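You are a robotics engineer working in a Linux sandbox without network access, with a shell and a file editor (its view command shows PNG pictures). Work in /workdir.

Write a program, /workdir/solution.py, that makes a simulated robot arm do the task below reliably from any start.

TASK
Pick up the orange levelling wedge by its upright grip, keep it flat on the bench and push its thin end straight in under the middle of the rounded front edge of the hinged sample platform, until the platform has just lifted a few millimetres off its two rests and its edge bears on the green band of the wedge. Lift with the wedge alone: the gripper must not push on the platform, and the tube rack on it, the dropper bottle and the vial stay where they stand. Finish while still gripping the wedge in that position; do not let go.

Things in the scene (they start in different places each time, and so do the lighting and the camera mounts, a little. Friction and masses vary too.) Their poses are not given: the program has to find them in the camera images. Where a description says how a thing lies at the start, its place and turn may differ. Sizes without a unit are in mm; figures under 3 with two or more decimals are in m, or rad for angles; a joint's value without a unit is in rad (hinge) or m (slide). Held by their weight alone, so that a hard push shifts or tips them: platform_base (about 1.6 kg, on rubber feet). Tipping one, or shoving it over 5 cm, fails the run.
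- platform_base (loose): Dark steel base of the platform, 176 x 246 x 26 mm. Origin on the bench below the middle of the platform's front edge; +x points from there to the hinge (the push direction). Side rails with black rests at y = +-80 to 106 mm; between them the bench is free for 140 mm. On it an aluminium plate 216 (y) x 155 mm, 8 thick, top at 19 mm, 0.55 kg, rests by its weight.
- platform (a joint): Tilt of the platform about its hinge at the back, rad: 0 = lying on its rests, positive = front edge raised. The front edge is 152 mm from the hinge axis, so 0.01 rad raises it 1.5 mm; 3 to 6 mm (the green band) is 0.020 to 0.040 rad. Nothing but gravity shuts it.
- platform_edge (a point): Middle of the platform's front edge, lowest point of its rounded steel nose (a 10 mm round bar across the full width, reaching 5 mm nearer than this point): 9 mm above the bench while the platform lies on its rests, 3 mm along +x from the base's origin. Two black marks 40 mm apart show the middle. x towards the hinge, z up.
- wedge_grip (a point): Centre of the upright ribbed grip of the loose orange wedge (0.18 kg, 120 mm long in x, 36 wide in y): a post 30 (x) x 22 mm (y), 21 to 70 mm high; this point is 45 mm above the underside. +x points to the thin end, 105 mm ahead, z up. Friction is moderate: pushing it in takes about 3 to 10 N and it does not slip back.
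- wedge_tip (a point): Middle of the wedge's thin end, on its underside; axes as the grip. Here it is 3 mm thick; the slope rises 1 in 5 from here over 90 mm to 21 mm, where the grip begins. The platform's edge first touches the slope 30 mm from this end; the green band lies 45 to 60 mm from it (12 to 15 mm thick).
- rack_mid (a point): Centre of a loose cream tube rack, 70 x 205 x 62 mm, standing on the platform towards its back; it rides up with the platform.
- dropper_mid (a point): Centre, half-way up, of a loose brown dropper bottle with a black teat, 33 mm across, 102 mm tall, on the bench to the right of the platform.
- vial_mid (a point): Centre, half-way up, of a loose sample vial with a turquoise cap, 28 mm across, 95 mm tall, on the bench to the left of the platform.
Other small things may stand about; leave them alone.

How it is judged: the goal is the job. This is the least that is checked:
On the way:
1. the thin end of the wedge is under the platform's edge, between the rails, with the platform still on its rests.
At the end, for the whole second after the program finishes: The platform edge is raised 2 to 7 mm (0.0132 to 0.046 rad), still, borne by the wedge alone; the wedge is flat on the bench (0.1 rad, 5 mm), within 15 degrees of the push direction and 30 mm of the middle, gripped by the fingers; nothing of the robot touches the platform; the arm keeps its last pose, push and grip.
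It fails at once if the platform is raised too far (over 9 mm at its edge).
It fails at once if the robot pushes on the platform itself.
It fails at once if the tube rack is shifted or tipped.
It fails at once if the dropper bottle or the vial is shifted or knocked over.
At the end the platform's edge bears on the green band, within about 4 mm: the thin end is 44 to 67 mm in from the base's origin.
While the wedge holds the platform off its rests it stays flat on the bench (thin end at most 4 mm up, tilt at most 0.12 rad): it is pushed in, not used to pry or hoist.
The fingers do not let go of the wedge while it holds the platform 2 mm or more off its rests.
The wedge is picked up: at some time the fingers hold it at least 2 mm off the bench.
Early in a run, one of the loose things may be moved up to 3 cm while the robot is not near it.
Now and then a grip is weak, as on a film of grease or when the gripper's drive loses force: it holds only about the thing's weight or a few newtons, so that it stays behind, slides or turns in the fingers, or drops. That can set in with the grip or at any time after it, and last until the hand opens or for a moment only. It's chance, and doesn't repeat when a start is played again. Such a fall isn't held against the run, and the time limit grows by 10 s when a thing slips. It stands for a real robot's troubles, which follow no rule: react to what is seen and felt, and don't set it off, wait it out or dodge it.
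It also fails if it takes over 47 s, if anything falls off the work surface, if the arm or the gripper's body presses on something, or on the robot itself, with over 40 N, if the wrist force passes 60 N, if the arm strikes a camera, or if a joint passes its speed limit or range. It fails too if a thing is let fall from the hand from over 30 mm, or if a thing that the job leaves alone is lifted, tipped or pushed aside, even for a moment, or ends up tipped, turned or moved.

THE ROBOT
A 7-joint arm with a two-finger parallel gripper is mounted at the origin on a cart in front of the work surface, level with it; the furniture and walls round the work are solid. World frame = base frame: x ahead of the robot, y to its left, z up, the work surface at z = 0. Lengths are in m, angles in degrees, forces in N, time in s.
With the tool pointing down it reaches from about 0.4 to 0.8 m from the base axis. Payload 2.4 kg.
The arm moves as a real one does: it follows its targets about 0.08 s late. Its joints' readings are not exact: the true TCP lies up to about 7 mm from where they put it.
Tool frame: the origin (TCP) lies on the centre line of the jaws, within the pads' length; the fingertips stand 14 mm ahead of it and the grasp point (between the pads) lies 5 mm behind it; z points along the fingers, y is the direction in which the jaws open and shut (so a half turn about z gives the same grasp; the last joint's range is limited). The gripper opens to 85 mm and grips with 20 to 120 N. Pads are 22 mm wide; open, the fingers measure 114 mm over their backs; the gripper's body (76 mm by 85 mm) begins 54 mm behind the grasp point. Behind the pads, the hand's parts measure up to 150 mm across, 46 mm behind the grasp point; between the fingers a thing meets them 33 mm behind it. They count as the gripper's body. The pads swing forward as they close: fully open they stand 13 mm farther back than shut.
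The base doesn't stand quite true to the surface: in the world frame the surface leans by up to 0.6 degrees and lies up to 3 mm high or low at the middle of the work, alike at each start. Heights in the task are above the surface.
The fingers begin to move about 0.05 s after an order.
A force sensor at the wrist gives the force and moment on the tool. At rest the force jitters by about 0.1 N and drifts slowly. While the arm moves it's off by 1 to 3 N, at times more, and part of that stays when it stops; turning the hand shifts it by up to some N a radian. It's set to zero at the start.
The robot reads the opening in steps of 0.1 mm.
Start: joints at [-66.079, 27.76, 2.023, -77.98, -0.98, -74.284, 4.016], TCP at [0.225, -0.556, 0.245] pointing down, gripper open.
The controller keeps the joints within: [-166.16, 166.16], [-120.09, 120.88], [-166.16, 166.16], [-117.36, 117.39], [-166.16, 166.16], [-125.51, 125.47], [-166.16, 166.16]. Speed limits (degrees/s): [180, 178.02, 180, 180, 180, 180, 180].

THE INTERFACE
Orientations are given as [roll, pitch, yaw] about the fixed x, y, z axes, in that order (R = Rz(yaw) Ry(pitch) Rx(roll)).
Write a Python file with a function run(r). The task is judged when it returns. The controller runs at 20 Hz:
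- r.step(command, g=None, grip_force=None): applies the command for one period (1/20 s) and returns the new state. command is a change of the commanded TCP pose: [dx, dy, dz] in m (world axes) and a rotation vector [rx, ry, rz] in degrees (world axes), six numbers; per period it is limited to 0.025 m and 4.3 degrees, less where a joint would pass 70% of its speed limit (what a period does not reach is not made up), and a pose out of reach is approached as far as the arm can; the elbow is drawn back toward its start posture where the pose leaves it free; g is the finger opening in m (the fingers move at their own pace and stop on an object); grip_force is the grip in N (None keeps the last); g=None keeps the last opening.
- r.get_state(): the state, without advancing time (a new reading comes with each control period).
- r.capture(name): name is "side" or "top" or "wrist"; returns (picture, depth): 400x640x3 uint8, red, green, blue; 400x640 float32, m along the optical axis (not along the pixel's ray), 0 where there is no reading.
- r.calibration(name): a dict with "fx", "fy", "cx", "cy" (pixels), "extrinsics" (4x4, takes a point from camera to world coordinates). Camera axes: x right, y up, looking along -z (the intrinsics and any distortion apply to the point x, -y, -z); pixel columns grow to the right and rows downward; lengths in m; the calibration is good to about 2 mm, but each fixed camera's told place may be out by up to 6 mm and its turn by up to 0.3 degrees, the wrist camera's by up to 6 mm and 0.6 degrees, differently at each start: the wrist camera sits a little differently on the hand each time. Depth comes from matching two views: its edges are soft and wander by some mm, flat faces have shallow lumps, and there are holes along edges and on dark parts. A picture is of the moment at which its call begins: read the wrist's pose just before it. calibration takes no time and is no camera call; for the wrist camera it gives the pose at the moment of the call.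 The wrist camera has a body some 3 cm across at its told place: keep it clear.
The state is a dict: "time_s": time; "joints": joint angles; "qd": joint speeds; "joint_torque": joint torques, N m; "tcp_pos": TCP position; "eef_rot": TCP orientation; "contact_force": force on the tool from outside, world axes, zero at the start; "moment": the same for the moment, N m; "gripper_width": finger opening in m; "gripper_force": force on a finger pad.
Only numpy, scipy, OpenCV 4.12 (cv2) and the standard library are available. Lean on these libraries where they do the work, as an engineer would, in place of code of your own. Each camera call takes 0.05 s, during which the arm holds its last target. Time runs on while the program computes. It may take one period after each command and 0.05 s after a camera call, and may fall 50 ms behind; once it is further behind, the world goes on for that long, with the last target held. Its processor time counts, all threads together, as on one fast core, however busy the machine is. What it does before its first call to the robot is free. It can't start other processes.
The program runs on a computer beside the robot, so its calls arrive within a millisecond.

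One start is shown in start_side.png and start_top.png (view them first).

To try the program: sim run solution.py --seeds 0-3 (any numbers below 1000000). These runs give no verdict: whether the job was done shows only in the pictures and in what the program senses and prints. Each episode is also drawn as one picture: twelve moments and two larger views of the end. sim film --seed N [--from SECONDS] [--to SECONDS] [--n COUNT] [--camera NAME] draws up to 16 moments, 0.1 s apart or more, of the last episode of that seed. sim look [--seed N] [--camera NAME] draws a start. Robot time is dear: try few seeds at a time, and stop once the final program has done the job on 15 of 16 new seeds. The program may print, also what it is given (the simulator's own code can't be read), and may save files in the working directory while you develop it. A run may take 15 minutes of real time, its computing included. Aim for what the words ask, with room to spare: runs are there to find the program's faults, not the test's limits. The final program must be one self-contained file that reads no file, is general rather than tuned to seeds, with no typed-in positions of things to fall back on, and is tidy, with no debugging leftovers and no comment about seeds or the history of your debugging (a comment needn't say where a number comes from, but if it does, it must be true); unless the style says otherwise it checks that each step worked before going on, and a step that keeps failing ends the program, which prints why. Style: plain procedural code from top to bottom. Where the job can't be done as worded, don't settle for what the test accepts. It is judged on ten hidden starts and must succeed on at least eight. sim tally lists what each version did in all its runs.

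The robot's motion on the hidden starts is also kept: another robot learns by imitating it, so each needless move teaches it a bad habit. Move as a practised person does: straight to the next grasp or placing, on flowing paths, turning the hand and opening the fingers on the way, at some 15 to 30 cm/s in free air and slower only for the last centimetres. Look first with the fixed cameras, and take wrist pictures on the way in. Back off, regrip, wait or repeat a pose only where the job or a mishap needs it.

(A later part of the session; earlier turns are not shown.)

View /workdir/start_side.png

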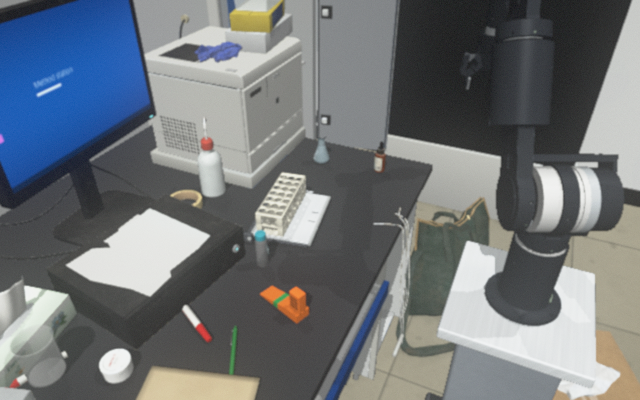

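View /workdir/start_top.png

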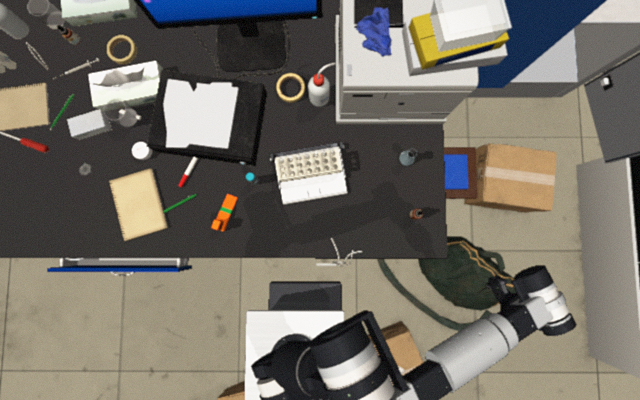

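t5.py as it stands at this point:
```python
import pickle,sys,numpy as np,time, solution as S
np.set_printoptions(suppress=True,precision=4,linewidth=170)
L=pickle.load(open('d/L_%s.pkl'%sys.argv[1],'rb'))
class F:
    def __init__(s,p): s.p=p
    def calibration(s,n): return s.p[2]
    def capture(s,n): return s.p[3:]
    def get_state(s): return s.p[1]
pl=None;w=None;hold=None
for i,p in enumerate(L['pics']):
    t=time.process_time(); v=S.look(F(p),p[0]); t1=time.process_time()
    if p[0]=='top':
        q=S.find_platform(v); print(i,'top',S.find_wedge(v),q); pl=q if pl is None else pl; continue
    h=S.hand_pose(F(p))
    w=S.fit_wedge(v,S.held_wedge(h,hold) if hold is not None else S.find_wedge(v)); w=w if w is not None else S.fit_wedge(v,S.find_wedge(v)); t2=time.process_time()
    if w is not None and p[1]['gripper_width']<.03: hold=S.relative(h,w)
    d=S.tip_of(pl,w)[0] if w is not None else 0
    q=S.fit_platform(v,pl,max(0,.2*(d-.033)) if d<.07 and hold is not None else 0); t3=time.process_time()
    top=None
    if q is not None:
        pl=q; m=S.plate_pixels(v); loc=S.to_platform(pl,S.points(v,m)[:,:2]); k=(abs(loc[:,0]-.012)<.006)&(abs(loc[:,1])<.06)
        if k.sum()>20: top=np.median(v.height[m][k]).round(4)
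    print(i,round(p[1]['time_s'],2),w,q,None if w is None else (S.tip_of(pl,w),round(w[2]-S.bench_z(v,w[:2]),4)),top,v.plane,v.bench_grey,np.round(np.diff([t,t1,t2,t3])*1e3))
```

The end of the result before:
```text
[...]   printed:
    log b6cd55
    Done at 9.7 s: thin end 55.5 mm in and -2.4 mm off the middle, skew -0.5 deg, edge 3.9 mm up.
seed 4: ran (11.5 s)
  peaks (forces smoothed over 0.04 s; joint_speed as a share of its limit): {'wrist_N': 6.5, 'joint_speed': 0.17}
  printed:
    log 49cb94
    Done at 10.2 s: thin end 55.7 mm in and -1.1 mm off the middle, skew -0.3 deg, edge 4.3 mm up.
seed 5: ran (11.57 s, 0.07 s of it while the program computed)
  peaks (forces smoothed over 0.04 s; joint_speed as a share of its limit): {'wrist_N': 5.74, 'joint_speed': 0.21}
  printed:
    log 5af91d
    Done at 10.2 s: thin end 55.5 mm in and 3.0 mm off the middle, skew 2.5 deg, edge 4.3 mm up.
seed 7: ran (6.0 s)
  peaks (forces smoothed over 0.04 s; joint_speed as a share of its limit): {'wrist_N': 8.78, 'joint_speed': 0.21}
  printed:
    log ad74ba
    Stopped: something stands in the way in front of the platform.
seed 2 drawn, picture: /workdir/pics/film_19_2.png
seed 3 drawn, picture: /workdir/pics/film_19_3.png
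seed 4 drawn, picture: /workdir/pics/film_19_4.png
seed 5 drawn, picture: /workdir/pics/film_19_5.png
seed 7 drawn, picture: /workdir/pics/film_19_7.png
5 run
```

```bash
cd /workdir; export OMP_NUM_THREADS=1 OPENBLAS_NUM_THREADS=1; cat > t7.py <<'E'
import pickle,sys,numpy as np,cv2,time, solution as S
np.set_printoptions(suppress=True,precision=4,linewidth=170)
class F:
    def __init__(s,p): s.p=p
    def calibration(s,n): return s.p[2]
    def capture(s,n): return s.p[3:]
    def get_state(s): return s.p[1]
I=[]
for k in sys.argv[1:]:
    L=pickle.load(open('d/L_%s.pkl'%k,'rb')); P=L['pics']
    j=S.survey(F(P[0])); v=S.look(F(P[1]),'wrist'); pl=S.fit_platform(v,j.platform); ob=S.find_obstacles(v,pl); print(j.platform,pl,len(j.obstacles),len(ob))
    loc=S.to_platform(pl,ob[:,:2]); im=np.zeros((800,800,3),'u1'); px=lambda q:(int(400-q[1]*4000),int(100-q[0]*4000))
    for q,h in sorted(zip(loc.tolist(),ob[:,2]),key=lambda a:a[1]): cv2.circle(im,px(q),4,cv2.applyColorMap(np.uint8([[min(h*2550,255)]]),2)[0,0].tolist(),-1)
    cv2.line(im,px((0,.1)),px((0,-.1)),(255,255,255)); cv2.line(im,px((0,0)),px((-.2,0)),(255,255,255))
    m=(abs(loc[:,1])<.07)&(loc[:,0]>-.16); print(ob[m,2].max() if m.any() else 0)
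    for o,f,l in [(0,0,0),(4,4,0),(6,8,2),(8,12,4),(10,17,6),(13,22,8),(16,28,10)]:
        print(o,S.clearance(S.lane_pose(pl,(o/1e3,-np.radians(f),-np.radians(l)),np.linspace(S.DEPTH_START,S.DEPTH_GOAL,8)),ob))
    I.append(im)
cv2.imwrite('a.png',np.hstack(I))
E
python3 t7.py ad74ba 514ef9; python3 t5.py 5af91d | cut -c1-150; python3 - <<'E'
import pickle,numpy as np
np.set_printoptions(suppress=True,precision=4,linewidth=170)
L=pickle.load(open('/workdir/d/L_b6cd55.pkl','rb')); pr=None
for c,g,s in L['steps']:
    v=0 if pr is None else np.linalg.norm(s['tcp_pos']-pr['tcp_pos'])/(s['time_s']-pr['time_s']); pr=s
    print(round(s['time_s'],2),s['tcp_pos'],round(v,3),s['contact_force'].round(1),s['joints'][[0,2,3]].round(0),s['eef_rot'][1:].round(1),round(s['gripper_width'],3))
E
```

View /workdir/a.png

View /workdir/pics/film_19_3.png

```text
[ 0.4942 -0.2979 -0.0141] [ 0.4924 -0.2906 -0.003 ] 4132 308
0.066
0 [-0.0174 -0.0174 -0.0174 -0.019  -0.0202 -0.0126 -0.0054  0.0048]
4 [-0.0214 -0.014  -0.0149 -0.0189 -0.0199 -0.0129 -0.0056  0.0048]
6 [-0.0169 -0.0117 -0.0142 -0.0184 -0.0172 -0.0106 -0.0033  0.004 ]
8 [-0.0068 -0.0091 -0.0102 -0.0119 -0.0119 -0.0108 -0.0038  0.0032]
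10 [ 0.0051  0.0005 -0.0019 -0.0042 -0.0066 -0.0076 -0.0016  0.0054]
13 [ 0.0176  0.0108  0.0072  0.0042  0.0013 -0.0007 -0.001   0.0053]
16 [0.0313 0.0224 0.0169 0.013  0.0096 0.0059 0.003  0.0079]
[ 0.5043 -0.2389  0.181 ] [ 0.5065 -0.2395  0.186 ] 4388 431
0.066
0 [-0.0043 -0.0043 -0.0032  0.0009  0.0092  0.0177  0.0264  0.0358]
4 [0.008  0.0068 0.0057 0.0069 0.0125 0.0205 0.0285 0.0373]
6 [0.0181 0.0164 0.0147 0.0137 0.0171 0.023  0.0306 0.0385]
8 [0.0278 0.0257 0.0235 0.0214 0.0221 0.0262 0.0329 0.0404]
10 [0.0386 0.0359 0.0331 0.0303 0.0285 0.0308 0.0355 0.0423]
13 [0.05   0.0465 0.0432 0.0398 0.0365 0.0366 0.0393 0.045 ]
16 [0.05   0.05   0.05   0.0498 0.0456 0.0431 0.0441 0.0479]
0 top [ 0.376   0.3387 -0.0084 -0.1458  0.    ] [ 0.4837 -0.0603 -0.1105]
1 2.35 None [ 0.4874 -0.0574 -0.1043] None 0.0194 [-0.0052  0.0001 -0.0023] 67.0 [ 6.  3. 11.]
2 3.65 [ 0.3483  0.3533 -0.0056 -0.1483  0.0068] None (array([-0.0763,  0.3894]), np.float64(-0.0)) None [-0.0084 -0.0023 -0.0018] 81.0 [ 5. 12.  6.]
3 4.0 [ 0.3488  0.3533 -0.0058 -0.169   0.0089] None (array([-0.0758,  0.3872]), np.float64(0.0001)) None [-0.0079 -0.0035 -0.002 ] 80.0 [ 4. 10.  6.]
4 top None [ 0.4839 -0.0603 -0.1163]
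5 5.2 [ 0.3494  0.3533 -0.006  -0.1774  0.0083] None (array([-0.0753,  0.3864]), np.float64(0.0002)) None [-0.0084 -0.0038 -0.0019] 114.0 [ 5. 13.  6.
6 5.85 [ 0.3595  0.2836  0.011  -0.153   0.0076] None (array([-0.0578,  0.3207]), np.float64(0.017)) None [-0.0084 -0.0034 -0.002 ] 114.0 [4. 7. 7.]
7 6.25 [ 0.372   0.1977  0.011  -0.1311  0.0064] None (array([-0.0364,  0.2389]), np.float64(0.0168)) None [-0.0081 -0.0026 -0.0023] 114.0 [5. 8. 6.]
8 6.65 [ 0.3808  0.1095  0.0112 -0.1066  0.006 ] None (array([-0.0184,  0.1546]), np.float64(0.0168)) None [-0.0072 -0.0017 -0.0026] 113.0 [5. 8. 6.]
9 7.05 [ 0.3745  0.0246  0.0114 -0.1229  0.007 ] None (array([-0.0158,  0.0678]), np.float64(0.0167)) None [-0.0062 -0.0014 -0.003 ] 113.0 [4. 7. 6.]
10 7.45 [ 0.3699 -0.028   0.0104 -0.0934  0.0059] None (array([-0.015 ,  0.0181]), np.float64(0.0156)) None [-0.006  -0.0009 -0.003 ] 113.0 [5. 8. 7.]
11 8.05 [ 0.3682 -0.0462 -0.0049 -0.083   0.0059] None (array([-0.0147,  0.0009]), np.float64(0.0002)) None [-0.0061 -0.0008 -0.0029] 114.0 [5. 7. 6.]
12 8.3 [ 0.374  -0.0475 -0.0051 -0.0798  0.0045] None (array([-0.0089,  0.0006]), np.float64(0.0001)) None [-0.0056 -0.0008 -0.0032] 114.0 [5. 7. 7.]
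13 8.55 [ 0.3839 -0.0498 -0.0051 -0.0915  0.0061] None (array([ 0.0012, -0.0018]), np.float64(0.0001)) None [-0.0058 -0.0007 -0.003 ] 115.0 [5. 9. 7.]
14 8.8 [ 0.3969 -0.0498 -0.0054 -0.1045  0.0027] [ 0.4875 -0.0574 -0.1046] (array([ 0.0141, -0.0019]), np.float64(-0.0001)) None [-0.0056 -0.0006 -0.0
15 9.05 [ 0.4094 -0.0494 -0.0052 -0.1065  0.0058] [ 0.4874 -0.0574 -0.1055] (array([ 0.0266, -0.0004]), np.float64(0.0002)) 0.0194 [-0.0061 -0.0004 -0
16 9.3 [ 0.4183 -0.0507 -0.0053 -0.1097  0.0031] [ 0.4873 -0.0569 -0.1056] (array([ 0.0357, -0.0016]), np.float64(0.0)) 0.0197 [-0.0059 -0.0006 -0.002
17 9.55 [ 0.4258 -0.0524 -0.0052 -0.0791  0.0061] [ 0.4873 -0.0565 -0.1056] (array([0.0434, 0.0004]), np.float64(0.0001)) 0.0211 [-0.0054 -0.0003 -0.0
18 9.8 [ 0.433  -0.0539 -0.0053 -0.0954  0.0049] [ 0.4871 -0.0565 -0.1051] (array([ 0.051 , -0.0021]), np.float64(0.0001)) 0.0225 [-0.0059 -0.0002 -0.
19 10.15 [ 0.4378 -0.0528 -0.0054 -0.0609  0.0056] [ 0.487  -0.0563 -0.1051] (array([0.0555, 0.003 ]), np.float64(0.0)) 0.0233 [-0.0053 -0.0002 -0.003
0.1 [ 0.2246 -0.5559  0.2443] 0 [-0.2 -0.7  0. ] [-66.   2. -78.] [  0.1 -68. ] 0.085
0.15 [ 0.2251 -0.5545  0.2442] 0.03 [-0.6 -0.6  0.2] [-66.   2. -78.] [  0.2 -67.7] 0.08
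0.2 [ 0.2267 -0.5513  0.2441] 0.072 [-0.2 -0.5  0.7] [-66.   2. -79.] [  0.3 -67.2] 0.073
0.25 [ 0.2291 -0.5472  0.2441] 0.094 [-0.8 -0.2 -0.5] [-65.   2. -79.] [  0.4 -66.5] 0.066
0.3 [ 0.2323 -0.5424  0.2443] 0.116 [-0.8 -0.1 -0.8] [-65.   2. -80.] [  0.4 -65.6] 0.059
0.35 [ 0.2363 -0.5364  0.2446] 0.143 [-0.8 -0.5 -0.7] [-65.   3. -80.] [  0.5 -64.5] 0.056
0.4 [ 0.241  -0.5293  0.2448] 0.171 [-0.5 -0.3 -0.3] [-64.   3. -81.] [  0.7 -63.3] 0.056
0.45 [ 0.2463 -0.5209  0.2449] 0.198 [-0.6 -0.7 -0.3] [-63.   3. -82.] [  0.8 -61.8] 0.056
0.5 [ 0.2522 -0.5116  0.245 ] 0.22 [-1.  -1.3  0.2] [-63.   3. -83.] [  1.  -60.2] 0.056
0.55 [ 0.2585 -0.5016  0.2451] 0.237 [-0.1  0.1  0.6] [-62.   4. -84.] [  1.2 -58.5] 0.056
0.6 [ 0.265  -0.4912  0.2452] 0.246 [-0.4  0.7  0.5] [-61.   4. -85.] [  1.5 -56.7] 0.056
0.65 [ 0.2715 -0.4807  0.2453] 0.246 [0.2 0.2 0.2] [-60.   4. -86.] [  1.7 -54.9] 0.056
0.7 [ 0.278  -0.4703  0.2453] 0.244 [0.1 0.5 0.1] [-59.   5. -87.] [  1.9 -53.1] 0.056
0.75 [ 0.2844 -0.46    0.2453] 0.243 [-0.2 -0.   0.3] [-58.   5. -88.] [  2.2 -51.4] 0.056
0.8 [ 0.2907 -0.4497  0.2452] 0.242 [-0.4  0.4 -1.1] [-57.   5. -88.] [  2.4 -49.6] 0.056
0.85 [ 0.2971 -0.4394  0.2451] 0.242 [-0.1  1.7 -0.6] [-56.   6. -89.] [  2.6 -47.9] 0.056
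0.9 [ 0.3035 -0.4292  0.245 ] 0.241 [ 0.1  0.9 -0.7] [-55.   6. -90.] [  2.8 -46.1] 0.056
0.95 [ 0.3099 -0.419   0.2449] 0.241 [-0.1  0.1 -0.4] [-54.   6. -91.] [  3.  -44.4] 0.056
1.0 [ 0.3163 -0.4086  0.2448] 0.243 [-0.3  0.3 -0.4] [-53.   7. -91.] [  3.3 -42.7] 0.056
1.05 [ 0.3225 -0.3982  0.2446] 0.244 [-0.4  0.4 -1.2] [-52.   7. -92.] [  3.5 -41. ] 0.056
1.1 [ 0.3288 -0.3877  0.2445] 0.244 [ 0.2  0.2 -0.6] [-51.   7. -92.] [  3.8 -39.3] 0.056
1.15 [ 0.335  -0.3772  0.2443] 0.244 [-0.5  0.2 -0.3] [-50.   8. -93.] [  4.1 -37.6] 0.056
1.2 [ 0.3412 -0.3667  0.2442] 0.244 [-0.3 -0.2 -0.5] [-49.   8. -93.] [  4.3 -35.9] 0.056
1.25 [ 0.3475 -0.3562  0.244 ] 0.245 [-0.5 -0.3  0.4] [-48.   9. -94.] [  4.6 -34.2] 0.056
1.3 [ 0.3537 -0.3456  0.2438] 0.245 [-0.3 -0.5 -0.2] [-47.   9. -94.] [  4.9 -32.6] 0.056
1.35 [ 0.3599 -0.3351  0.2436] 0.245 [-0.5 -0.5  0.9] [-46.   9. -95.] [  5.2 -30.9] 0.056
1.4 [ 0.3661 -0.3245  0.2434] 0.246 [-0.2 -0.4 -0.3] [-45.  10. -95.] [  5.4 -29.2] 0.056
1.45 [ 0.3723 -0.3138  0.2431] 0.246 [ 0.7 -0.4  0.1] [-44.  10. -95.] [  5.7 -27.6] 0.056
1.5 [ 0.3784 -0.3031  0.2429] 0.247 [-0.8  0.1 -1. ] [-43.  11. -95.] [  6. -26.] 0.056
1.55 [ 0.3846 -0.2924  0.2426] 0.247 [ 0.  -1.1 -0.4] [-41.  11. -95.] [  6.3 -24.4] 0.056
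1.6 [ 0.3907 -0.2817  0.2423] 0.247 [-0.7 -0.6  1.1] [-40.  11. -96.] [  6.6 -22.7] 0.056
1.65 [ 0.3968 -0.2709  0.2421] 0.248 [-1.  -0.1  0.2] [-39.  12. -96.] [  6.9 -21.1] 0.056
1.7 [ 0.4029 -0.2601  0.2421] 0.248 [0.1 0.  0.9] [-38.  12. -96.] [  7.2 -19.6] 0.056
1.75 [ 0.4088 -0.2492  0.2421] 0.249 [ 0.3 -0.7  0.7] [-37.  13. -96.] [  7.5 -18. ] 0.056
1.8 [ 0.4144 -0.2381  0.2415] 0.249 [-0.2 -0.4 -0.2] [-35.  13. -96.] [  7.9 -16.5] 0.056
1.85 [ 0.42   -0.2269  0.2408] 0.249 [-0.6 -1.1  0.1] [-34.  14. -96.] [  8.3 -14.9] 0.056
1.9 [ 0.4259 -0.2159  0.2403] 0.25 [-0.3 -0.7 -1.2] [-33.  14. -95.] [  8.7 -13.4] 0.056
1.95 [ 0.4319 -0.2049  0.2399] 0.25 [ 0.1 -1.4 -0.1] [-32.  14. -95.] [  9.  -11.9] 0.056
2.0 [ 0.4379 -0.1939  0.2394] 0.251 [-0.7  0.3  0.5] [-31.  15. -95.] [  9.4 -10.5] 0.056
2.05 [ 0.4438 -0.1828  0.2389] 0.252 [-1.3  0.1 -0.1] [-29.  15. -95.] [ 9.8 -9. ] 0.056
2.1 [ 0.4497 -0.1715  0.2384] 0.256 [-1.9 -1.3  0.3] [-28.  16. -94.] [10.2 -7.6] 0.056
2.2 [ 0.4619 -0.1487  0.237 ] 0.258 [-0.3 -0.3 -0.4] [-26.  17. -93.] [10.9 -4.9] 0.056
2.25 [ 0.4662 -0.1394  0.2366] 0.206 [-0.7 -0.9  0.4] [-25.  17. -93.] [11.4 -3.8] 0.056
2.3 [ 0.4722 -0.1275  0.2359] 0.268 [ 0.7 -0.4 -0.1] [-23.  18. -92.] [11.9 -2.4] 0.056
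2.35 [ 0.4785 -0.1152  0.235 ] 0.277 [ 0.2  0.8 -0.1] [-22.  18. -91.] [12.3 -1.1] 0.056
2.4 [ 0.4842 -0.1032  0.2341] 0.266 [-0.5 -0.4  1.4] [-21.  18. -91.] [12.8  0.1] 0.056
2.45 [ 0.4897 -0.0915  0.2332] 0.26 [-0.9 -0.5  0.5] [-20.  19. -90.] [13.3  1.3] 0.056
2.5 [ 0.495  -0.0797  0.2322] 0.26 [-0.6 -0.9 -0.2] [-18.  19. -89.] [13.8  2.3] 0.056
2.55 [ 0.5003 -0.0677  0.2311] 0.262 [-1.2 -0.4  0.3] [-17.  19. -88.] [14.3  3.3] 0.056
2.6 [ 0.5055 -0.0556  0.2299] 0.264 [-0.3 -0.1 -0.9] [-16.  20. -87.] [14.9  4.2] 0.056
2.65 [ 0.5105 -0.0434  0.2286] 0.266 [ 0.4  0.4 -1.1] [-14.  20. -86.] [15.5  5. ] 0.056
2.7 [ 0.5153 -0.0309  0.2272] 0.268 [ 0.2  0.2 -0.9] [-13.  20. -85.] [16.2  5.7] 0.056
2.75 [ 0.5198 -0.0183  0.2255] 0.269 [ 0.1 -0.2  0.2] [-12.  21. -84.] [16.9  6.2] 0.056
2.8 [ 0.5241 -0.0057  0.2237] 0.27 [-0.2 -0.5 -0.4] [-11.  21. -82.] [17.7  6.6] 0.056
2.85 [0.5282 0.007  0.2215] 0.27 [ 0.3 -0.3  0.1] [ -9.  21. -81.] [18.4  6.9] 0.056
2.9 [0.5322 0.0196 0.219 ] 0.27 [-1.1  0.1 -0.9] [ -8.  21. -80.] [19.2  7.3] 0.056
2.95 [0.536  0.0322 0.2161] 0.27 [-0.8 -0.5 -0.4] [ -7.  22. -78.] [19.9  7.6] 0.056
3.0 [0.5395 0.0448 0.2128] 0.27 [-0.7 -0.1 -0.3] [ -5.  22. -77.] [20.7  8. ] 0.056
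3.05 [0.5429 0.0574 0.209 ] 0.27 [-0.7 -0.8  0. ] [ -4.  22. -76.] [21.4  8.3] 0.056
3.1 [0.5459 0.0699 0.2045] 0.274 [-2.1 -1.1  0.4] [ -3.  22. -74.] [22.2  8.6] 0.056
3.2 [0.5505 0.0943 0.1921] 0.277 [-0.5 -0.3  0. ] [ -1.  23. -72.] [23.6  9.5] 0.056
3.25 [0.5519 0.1034 0.186 ] 0.22 [-0.7 -1.2  0.7] [  0.  23. -71.] [24.3  9.6] 0.056
3.3 [0.5544 0.1143 0.177 ] 0.288 [1.  0.8 0.7] [  1.  23. -70.] [24.8 10. ] 0.056
3.35 [0.5553 0.1236 0.1658] 0.291 [ 0.3  0.8 -0.1] [  2.  23. -70.] [25.3 10.4] 0.056
3.4 [0.5545 0.1292 0.1537] 0.268 [-0.1  1.5 -0.6] [  3.  23. -70.] [25.5 10.7] 0.056
3.45 [0.5517 0.1306 0.1423] 0.236 [-0.6  1.2 -0.7] [  3.  22. -71.] [25.7 10.8] 0.056
3.5 [0.5478 0.1296 0.132 ] 0.221 [-0.7 -0.1  0.3] [  3.  22. -72.] [25.8 10.7] 0.056
3.6 [0.5396 0.126  0.1159] 0.184 [-1.6 -0.4  0.5] [  3.  21. -74.] [26.1 10.5] 0.056
3.65 [0.5382 0.1255 0.1097] 0.128 [ 0.4 -0.2  0.6] [  4.  20. -75.] [25.8 10.6] 0.056
3.7 [0.5358 0.1249 0.1027] 0.148 [ 0.   0.2 -0.2] [  4.  20. -76.] [25.7 10.7] 0.056
3.75 [0.5331 0.124  0.0963] 0.141 [-0.8  0.1 -0.2] [  4.  19. -77.] [25.8 10.8] 0.056
3.8 [0.5308 0.1232 0.0906] 0.124 [-0.2  0.6 -0.4] [  4.  19. -77.] [25.8 10.9] 0.056
3.85 [0.5288 0.1225 0.0854] 0.111 [-0.7 -0.2 -0.3] [  4.  19. -78.] [25.8 10.9] 0.056
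3.9 [0.5271 0.1219 0.0808] 0.1 [-0.3  0.  -0.1] [  4.  18. -78.] [25.8 11. ] 0.056
3.95 [0.5254 0.1212 0.0766] 0.091 [-0.3  0.1 -0.1] [  5.  18. -79.] [25.8 11. ] 0.056
4.0 [0.5238 0.1207 0.0728] 0.082 [-0.3 -0.4  0.1] [  5.  17. -79.] [25.8 11. ] 0.056
4.05 [0.5224 0.1203 0.0695] 0.073 [-0.6 -0.2  0.1] [  5.  17. -79.] [25.9 11. ] 0.056
4.1 [0.5211 0.1199 0.0666] 0.065 [-0.4 -0.1  0. ] [  5.  17. -80.] [25.9 11. ] 0.056
4.15 [0.5199 0.1196 0.0639] 0.058 [-0.2 -0.1 -0.4] [  5.  17. -80.] [25.9 11. ] 0.056
4.2 [0.5188 0.1194 0.0616] 0.052 [ 0.2  0.1 -0.2] [  5.  16. -80.] [25.9 11. ] 0.056
4.25 [0.5179 0.1191 0.0595] 0.046 [-0.4 -0.1 -0.1] [  6.  16. -80.] [25.9 11. ] 0.056
4.3 [0.517  0.1189 0.0576] 0.041 [-0.3 -0.   0. ] [  6.  16. -81.] [25.9 11. ] 0.056
4.35 [0.5162 0.1188 0.056 ] 0.037 [-0.6 -0.3 -0.3] [  6.  15. -81.] [25.9 11. ] 0.056
4.4 [0.5155 0.1186 0.0546] 0.032 [-0.4 -0.1 -0.2] [  6.  15. -81.] [25.9 11. ] 0.056
4.5 [0.5148 0.1183 0.0537] 0.011 [-0.5 -0.1 -0.1] [  6.  15. -81.] [25.9 11. ] 0.043
4.55 [0.5146 0.1184 0.0537] 0.005 [-0.5  0.1  0. ] [  6.  15. -81.] [26. 11.] 0.035
4.6 [0.5143 0.1185 0.0536] 0.007 [-0.5 -0.  -0. ] [  6.  15. -81.] [26. 11.] 0.028
4.65 [0.5143 0.1184 0.0538] 0.004 [-2.2  0.7  7.6] [  7.  14. -81.] [26. 11.] 0.021
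4.7 [0.5146 0.1184 0.0538] 0.007 [ 0.1  0.1 -1.2] [  7.  14. -81.] [25.9 11. ] 0.021
4.8 [0.5147 0.1184 0.0538] 0.001 [-1.2 -0.1 -0.5] [  7.  14. -81.] [25.9 11. ] 0.021
4.85 [0.5148 0.1186 0.0539] 0.004 [-0.5  0.2 -2.8] [  7.  14. -81.] [25.9 11. ] 0.021
4.9 [0.5144 0.1187 0.055 ] 0.022 [-0.7  0.4 -3.7] [  7.  14. -81.] [26. 11.] 0.021
4.95 [0.5137 0.1184 0.058 ] 0.062 [-0.3  0.5 -3. ] [  7.  13. -81.] [25.9 11. ] 0.021
5.0 [0.5115 0.1174 0.062 ] 0.094 [ 1.4  0.5 -2.7] [  7.  13. -81.] [25.8 11. ] 0.021
5.05 [0.5063 0.1153 0.0659] 0.136 [ 0.7  0.  -2. ] [  7.  13. -82.] [25.8 10.9] 0.021
5.1 [0.4993 0.1126 0.0685] 0.16 [ 0.3 -0.4 -1.8] [  7.  12. -83.] [25.8 10.8] 0.021
5.15 [0.4904 0.1091 0.0697] 0.192 [ 0.5  0.2 -1.7] [  7.  12. -85.] [25.8 10.6] 0.021
5.2 [0.4801 0.1052 0.0701] 0.22 [-0.5 -0.2 -2.4] [  8.  11. -87.] [25.8 10.5] 0.021
5.25 [0.4694 0.101  0.0702] 0.23 [-0.1 -1.2 -2.1] [  8.  11. -89.] [25.9 10.3] 0.021
5.3 [0.4587 0.0969 0.0702] 0.229 [ 0.9  0.2 -2.8] [  8.  10. -91.] [25.9 10.2] 0.021
5.4 [0.4374 0.0885 0.0709] 0.23 [-1.2 -0.4 -1.5] [  8.   9. -95.] [26.1  9.8] 0.021
5.45 [0.43   0.0859 0.0704] 0.157 [ 1.9  0.6 -2.1] [  8.   9. -97.] [25.8  9.7] 0.021
5.5 [0.4192 0.0821 0.0703] 0.229 [-0.3  0.  -2.8] [  8.   8. -99.] [25.8  9.6] 0.021
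5.55 [0.4077 0.0776 0.0705] 0.247 [-0.1 -0.5 -3.1] [   8.    8. -101.] [25.9  9.4] 0.021
5.6 [0.3971 0.0735 0.0706] 0.228 [-0.5  0.  -2.3] [   8.    7. -102.] [25.9  9.2] 0.021
5.65 [0.3869 0.0696 0.0707] 0.217 [-0.1  0.2 -1.7] [   8.    7. -104.] [25.9  9.1] 0.021
5.7 [0.3767 0.0657 0.0706] 0.218 [ 0.1  1.4 -1.6] [   9.    6. -106.] [25.8  8.9] 0.021
5.8 [0.3557 0.0569 0.0712] 0.228 [-1.5 -0.2 -2.3] [   9.    5. -109.] [26.   8.6] 0.021
5.85 [0.3486 0.0534 0.0708] 0.16 [ 1.   0.9 -2.5] [   9.    5. -111.] [25.8  8.5] 0.021
5.9 [0.3385 0.0482 0.0707] 0.227 [-1.4  0.9 -2.5] [   9.    4. -112.] [25.8  8.4] 0.021
5.95 [0.328  0.0419 0.0709] 0.244 [-0.8  0.3 -2.2] [   9.    3. -114.] [25.9  8.2] 0.021
6.0 [0.3188 0.0353 0.0711] 0.226 [-1.8  0.1 -2.8] [   9.    2. -115.] [25.9  8. ] 0.021
6.05 [0.3108 0.0283 0.0712] 0.213 [-1.4 -0.  -1.8] [  10.   -0. -116.] [25.9  7.9] 0.021
6.1 [0.304  0.0199 0.0714] 0.215 [-1.1  1.9 -2.7] [  12.   -3. -117.] [25.8  7.7] 0.021
6.2 [ 0.2963 -0.0025  0.0724] 0.237 [-2.1 -0.7 -1.8] [  14.   -9. -117.] [25.8  6.3] 0.021
6.25 [ 0.2957 -0.011   0.0721] 0.172 [-1.1  1.7 -2.3] [  13.  -10. -117.] [25.8  6.3] 0.021
6.3 [ 0.2955 -0.0211  0.0717] 0.202 [-1.2  0.7 -2.4] [  12.  -10. -117.] [25.8  6.1] 0.021
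6.35 [ 0.296  -0.0319  0.0716] 0.216 [-0.7  1.1 -2.9] [  11.  -11. -117.] [25.9  5.9] 0.021
6.4 [ 0.2967 -0.0428  0.0715] 0.22 [ 0.1  0.9 -3.3] [  10.  -11. -116.] [25.8  5.6] 0.021
6.45 [ 0.2974 -0.0538  0.0716] 0.22 [-0.1 -0.5 -2.5] [   9.  -12. -116.] [25.8  5.2] 0.021
6.5 [ 0.2979 -0.0646  0.0716] 0.215 [-0.8  0.6 -2.1] [   7.  -12. -116.] [25.8  4.9] 0.021
6.6 [ 0.2988 -0.0828  0.0716] 0.183 [-0.4  0.2 -1.4] [   5.  -13. -115.] [25.8  4.2] 0.021
6.65 [ 0.2991 -0.0893  0.0714] 0.129 [-0.3  1.2 -2.9] [   5.  -13. -115.] [25.8  4.1] 0.021
6.7 [ 0.2997 -0.0967  0.0713] 0.149 [-0.6  0.3 -2.5] [   4.  -13. -115.] [25.8  3.9] 0.021
6.75 [ 0.3001 -0.1035  0.0712] 0.136 [ 0.2  0.1 -2. ] [   3.  -13. -114.] [25.8  3.7] 0.021
6.8 [ 0.3004 -0.1093  0.0708] 0.116 [-0.2 -0.4 -2.6] [   2.  -14. -114.] [25.8  3.5] 0.021
6.85 [ 0.3006 -0.1143  0.0702] 0.101 [-0.5 -0.2 -2.7] [   2.  -14. -114.] [25.8  3.4] 0.021
6.9 [ 0.3008 -0.1188  0.0693] 0.091 [-0.3  0.3 -2.6] [   1.  -14. -114.] [25.9  3.3] 0.021
7.0 [ 0.3011 -0.1261  0.0674] 0.075 [-0.1  0.  -2.2] [   0.  -14. -113.] [25.9  3. ] 0.021
7.05 [ 0.3012 -0.1285  0.0663] 0.054 [-0.2  0.2 -2.2] [   0.  -14. -113.] [25.9  3. ] 0.021
7.1 [ 0.3014 -0.1313  0.0649] 0.062 [-0.1 -0.  -2.5] [  -0.  -14. -113.] [25.9  2.9] 0.021
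7.15 [ 0.3015 -0.1336  0.0634] 0.055 [ 0.1 -0.1 -2.8] [  -1.  -14. -113.] [25.9  2.8] 0.021
7.2 [ 0.3016 -0.1352  0.0617] 0.047 [-0.4 -0.3 -2.4] [  -1.  -14. -113.] [25.9  2.8] 0.021
7.25 [ 0.3015 -0.1364  0.06  ] 0.042 [-0.2 -0.2 -2.5] [  -1.  -14. -113.] [25.9  2.7] 0.021
7.3 [ 0.3015 -0.1372  0.0583] 0.037 [-0.5 -0.2 -2.7] [  -1.  -14. -113.] [25.9  2.7] 0.021
7.35 [ 0.3015 -0.1377  0.057 ] 0.029 [-0.5 -0.2 -2.7] [  -1.  -14. -113.] [25.9  2.7] 0.021
7.4 [ 0.3014 -0.1379  0.0562] 0.016 [-0.9  0.  -2.7] [  -1.  -14. -113.] [26.   2.6] 0.021
7.45 [ 0.3021 -0.1381  0.0559] 0.015 [-0.9  0.  -2.4] [  -1.  -14. -113.] [26.   2.7] 0.021
7.5 [ 0.3035 -0.1382  0.0556] 0.029 [-0.3 -0.1 -2.3] [  -1.  -14. -113.] [25.9  2.7] 0.021
7.6 [ 0.3066 -0.1378  0.0551] 0.031 [-0.3 -0.1 -2.3] [  -1.  -14. -112.] [25.8  2.7] 0.021
7.65 [ 0.3072 -0.1375  0.055 ] 0.015 [-0.7 -0.1 -2.3] [  -1.  -14. -112.] [25.8  2.7] 0.021
7.7 [ 0.3081 -0.1373  0.0548] 0.018 [-1.1 -0.3  1.4] [  -1.  -14. -112.] [25.9  2.7] 0.021
7.75 [ 0.3087 -0.1372  0.0548] 0.012 [-2.2 -0.   2.3] [  -1.  -14. -112.] [26.   2.7] 0.021
7.85 [ 0.3113 -0.1372  0.0548] 0.025 [-2.7 -0.5  4.9] [  -1.  -14. -111.] [26.   2.7] 0.021
7.9 [ 0.313  -0.137   0.0548] 0.034 [-3.  -0.4  4.6] [  -1.  -14. -111.] [26.   2.7] 0.021
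7.95 [ 0.3156 -0.1368  0.0548] 0.053 [-2.6 -0.   4.5] [  -1.  -14. -111.] [26.   2.7] 0.021
8.0 [ 0.3186 -0.1367  0.0548] 0.06 [-2.6 -0.2  3.9] [  -1.  -13. -110.] [25.9  2.7] 0.021
8.1 [ 0.3239 -0.1364  0.0547] 0.054 [-2.4 -0.1  5.2] [  -1.  -13. -110.] [25.9  2.7] 0.021
8.15 [ 0.3258 -0.1362  0.0547] 0.039 [-2.6 -0.2  4. ] [  -1.  -13. -109.] [25.9  2.7] 0.021
8.2 [ 0.3285 -0.1361  0.0547] 0.054 [-2.6 -0.4  3.6] [  -1.  -13. -109.] [25.9  2.7] 0.021
8.25 [ 0.3314 -0.1359  0.0547] 0.058 [-2.3  0.2  2.6] [  -1.  -13. -108.] [25.9  2.7] 0.021
8.35 [ 0.3366 -0.1356  0.0547] 0.052 [-1.7 -0.1  3.2] [  -2.  -13. -108.] [25.9  2.7] 0.021
8.4 [ 0.3385 -0.1355  0.0547] 0.038 [-2.2 -0.7  2. ] [  -2.  -13. -107.] [25.9  2.7] 0.021
8.45 [ 0.3411 -0.1353  0.0547] 0.052 [-1.6 -0.1  1.4] [  -2.  -13. -107.] [25.9  2.7] 0.021
8.5 [ 0.344  -0.1352  0.0547] 0.057 [-1.3 -0.1  0.4] [  -2.  -12. -107.] [25.9  2.7] 0.021
8.6 [ 0.3492 -0.1348  0.0547] 0.052 [-1.1  0.1  1.3] [  -2.  -12. -106.] [25.8  2.7] 0.021
8.65 [ 0.3507 -0.1347  0.0547] 0.03 [-1.3  0.1  0.6] [  -2.  -12. -106.] [25.9  2.7] 0.021
8.7 [ 0.3524 -0.1346  0.0546] 0.034 [-1.2 -0.   0.6] [  -2.  -12. -105.] [25.9  2.7] 0.021
8.75 [ 0.3537 -0.1344  0.0547] 0.028 [-3.3 -0.2 -1.3] [  -2.  -12. -105.] [25.9  2.7] 0.021
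8.85 [ 0.356  -0.1342  0.0546] 0.023 [-3.4 -0.  -0.5] [  -2.  -12. -105.] [25.9  2.7] 0.021
8.9 [ 0.3572 -0.1342  0.0547] 0.023 [-3.3 -0.3 -1.3] [  -2.  -12. -105.] [25.9  2.7] 0.021
8.95 [ 0.3588 -0.1343  0.0547] 0.033 [-3.  -0.2 -1.3] [  -2.  -11. -104.] [25.9  2.7] 0.021
9.0 [ 0.3605 -0.1343  0.0547] 0.034 [-2.8 -0.5 -1.6] [  -2.  -11. -104.] [25.9  2.7] 0.021
9.1 [ 0.3635 -0.1341  0.0546] 0.03 [-2.8 -0.  -1. ] [  -2.  -11. -104.] [25.9  2.7] 0.021
9.15 [ 0.3646 -0.1341  0.0546] 0.021 [-3.1 -0.3 -1.4] [  -2.  -11. -103.] [25.9  2.7] 0.021
9.2 [ 0.366  -0.1341  0.0546] 0.029 [-3.2 -0.2 -1. ] [  -2.  -11. -103.] [25.9  2.7] 0.021
9.25 [ 0.3676 -0.1341  0.0546] 0.031 [-3.5 -0.2 -0.8] [  -2.  -11. -103.] [25.9  2.7] 0.021
9.35 [ 0.3705 -0.1339  0.0546] 0.029 [-3.5 -0.1  0.1] [  -3.  -11. -103.] [25.9  2.7] 0.021
9.4 [ 0.3714 -0.1339  0.0546] 0.018 [-3.6 -0.2  0.1] [  -3.  -10. -102.] [25.9  2.7] 0.021
9.45 [ 0.3724 -0.1339  0.0546] 0.019 [-3.6 -0.4  0.8] [  -3.  -10. -102.] [25.9  2.7] 0.021
9.5 [ 0.3731 -0.1339  0.0546] 0.015 [-3.3 -0.5  1.2] [  -3.  -10. -102.] [25.9  2.7] 0.021
9.6 [ 0.3738 -0.1339  0.0546] 0.007 [-3.6 -0.3  2. ] [  -3.  -10. -102.] [25.9  2.7] 0.021
9.65 [ 0.3738 -0.1339  0.0546] 0.001 [-3.   0.2  4. ] [  -3.  -10. -102.] [25.9  2.7] 0.021
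9.7 [ 0.3738 -0.1339  0.0546] 0.0 [-2.6  0.5  7.3] [  -3.  -10. -102.] [26.   2.7] 0.021
```

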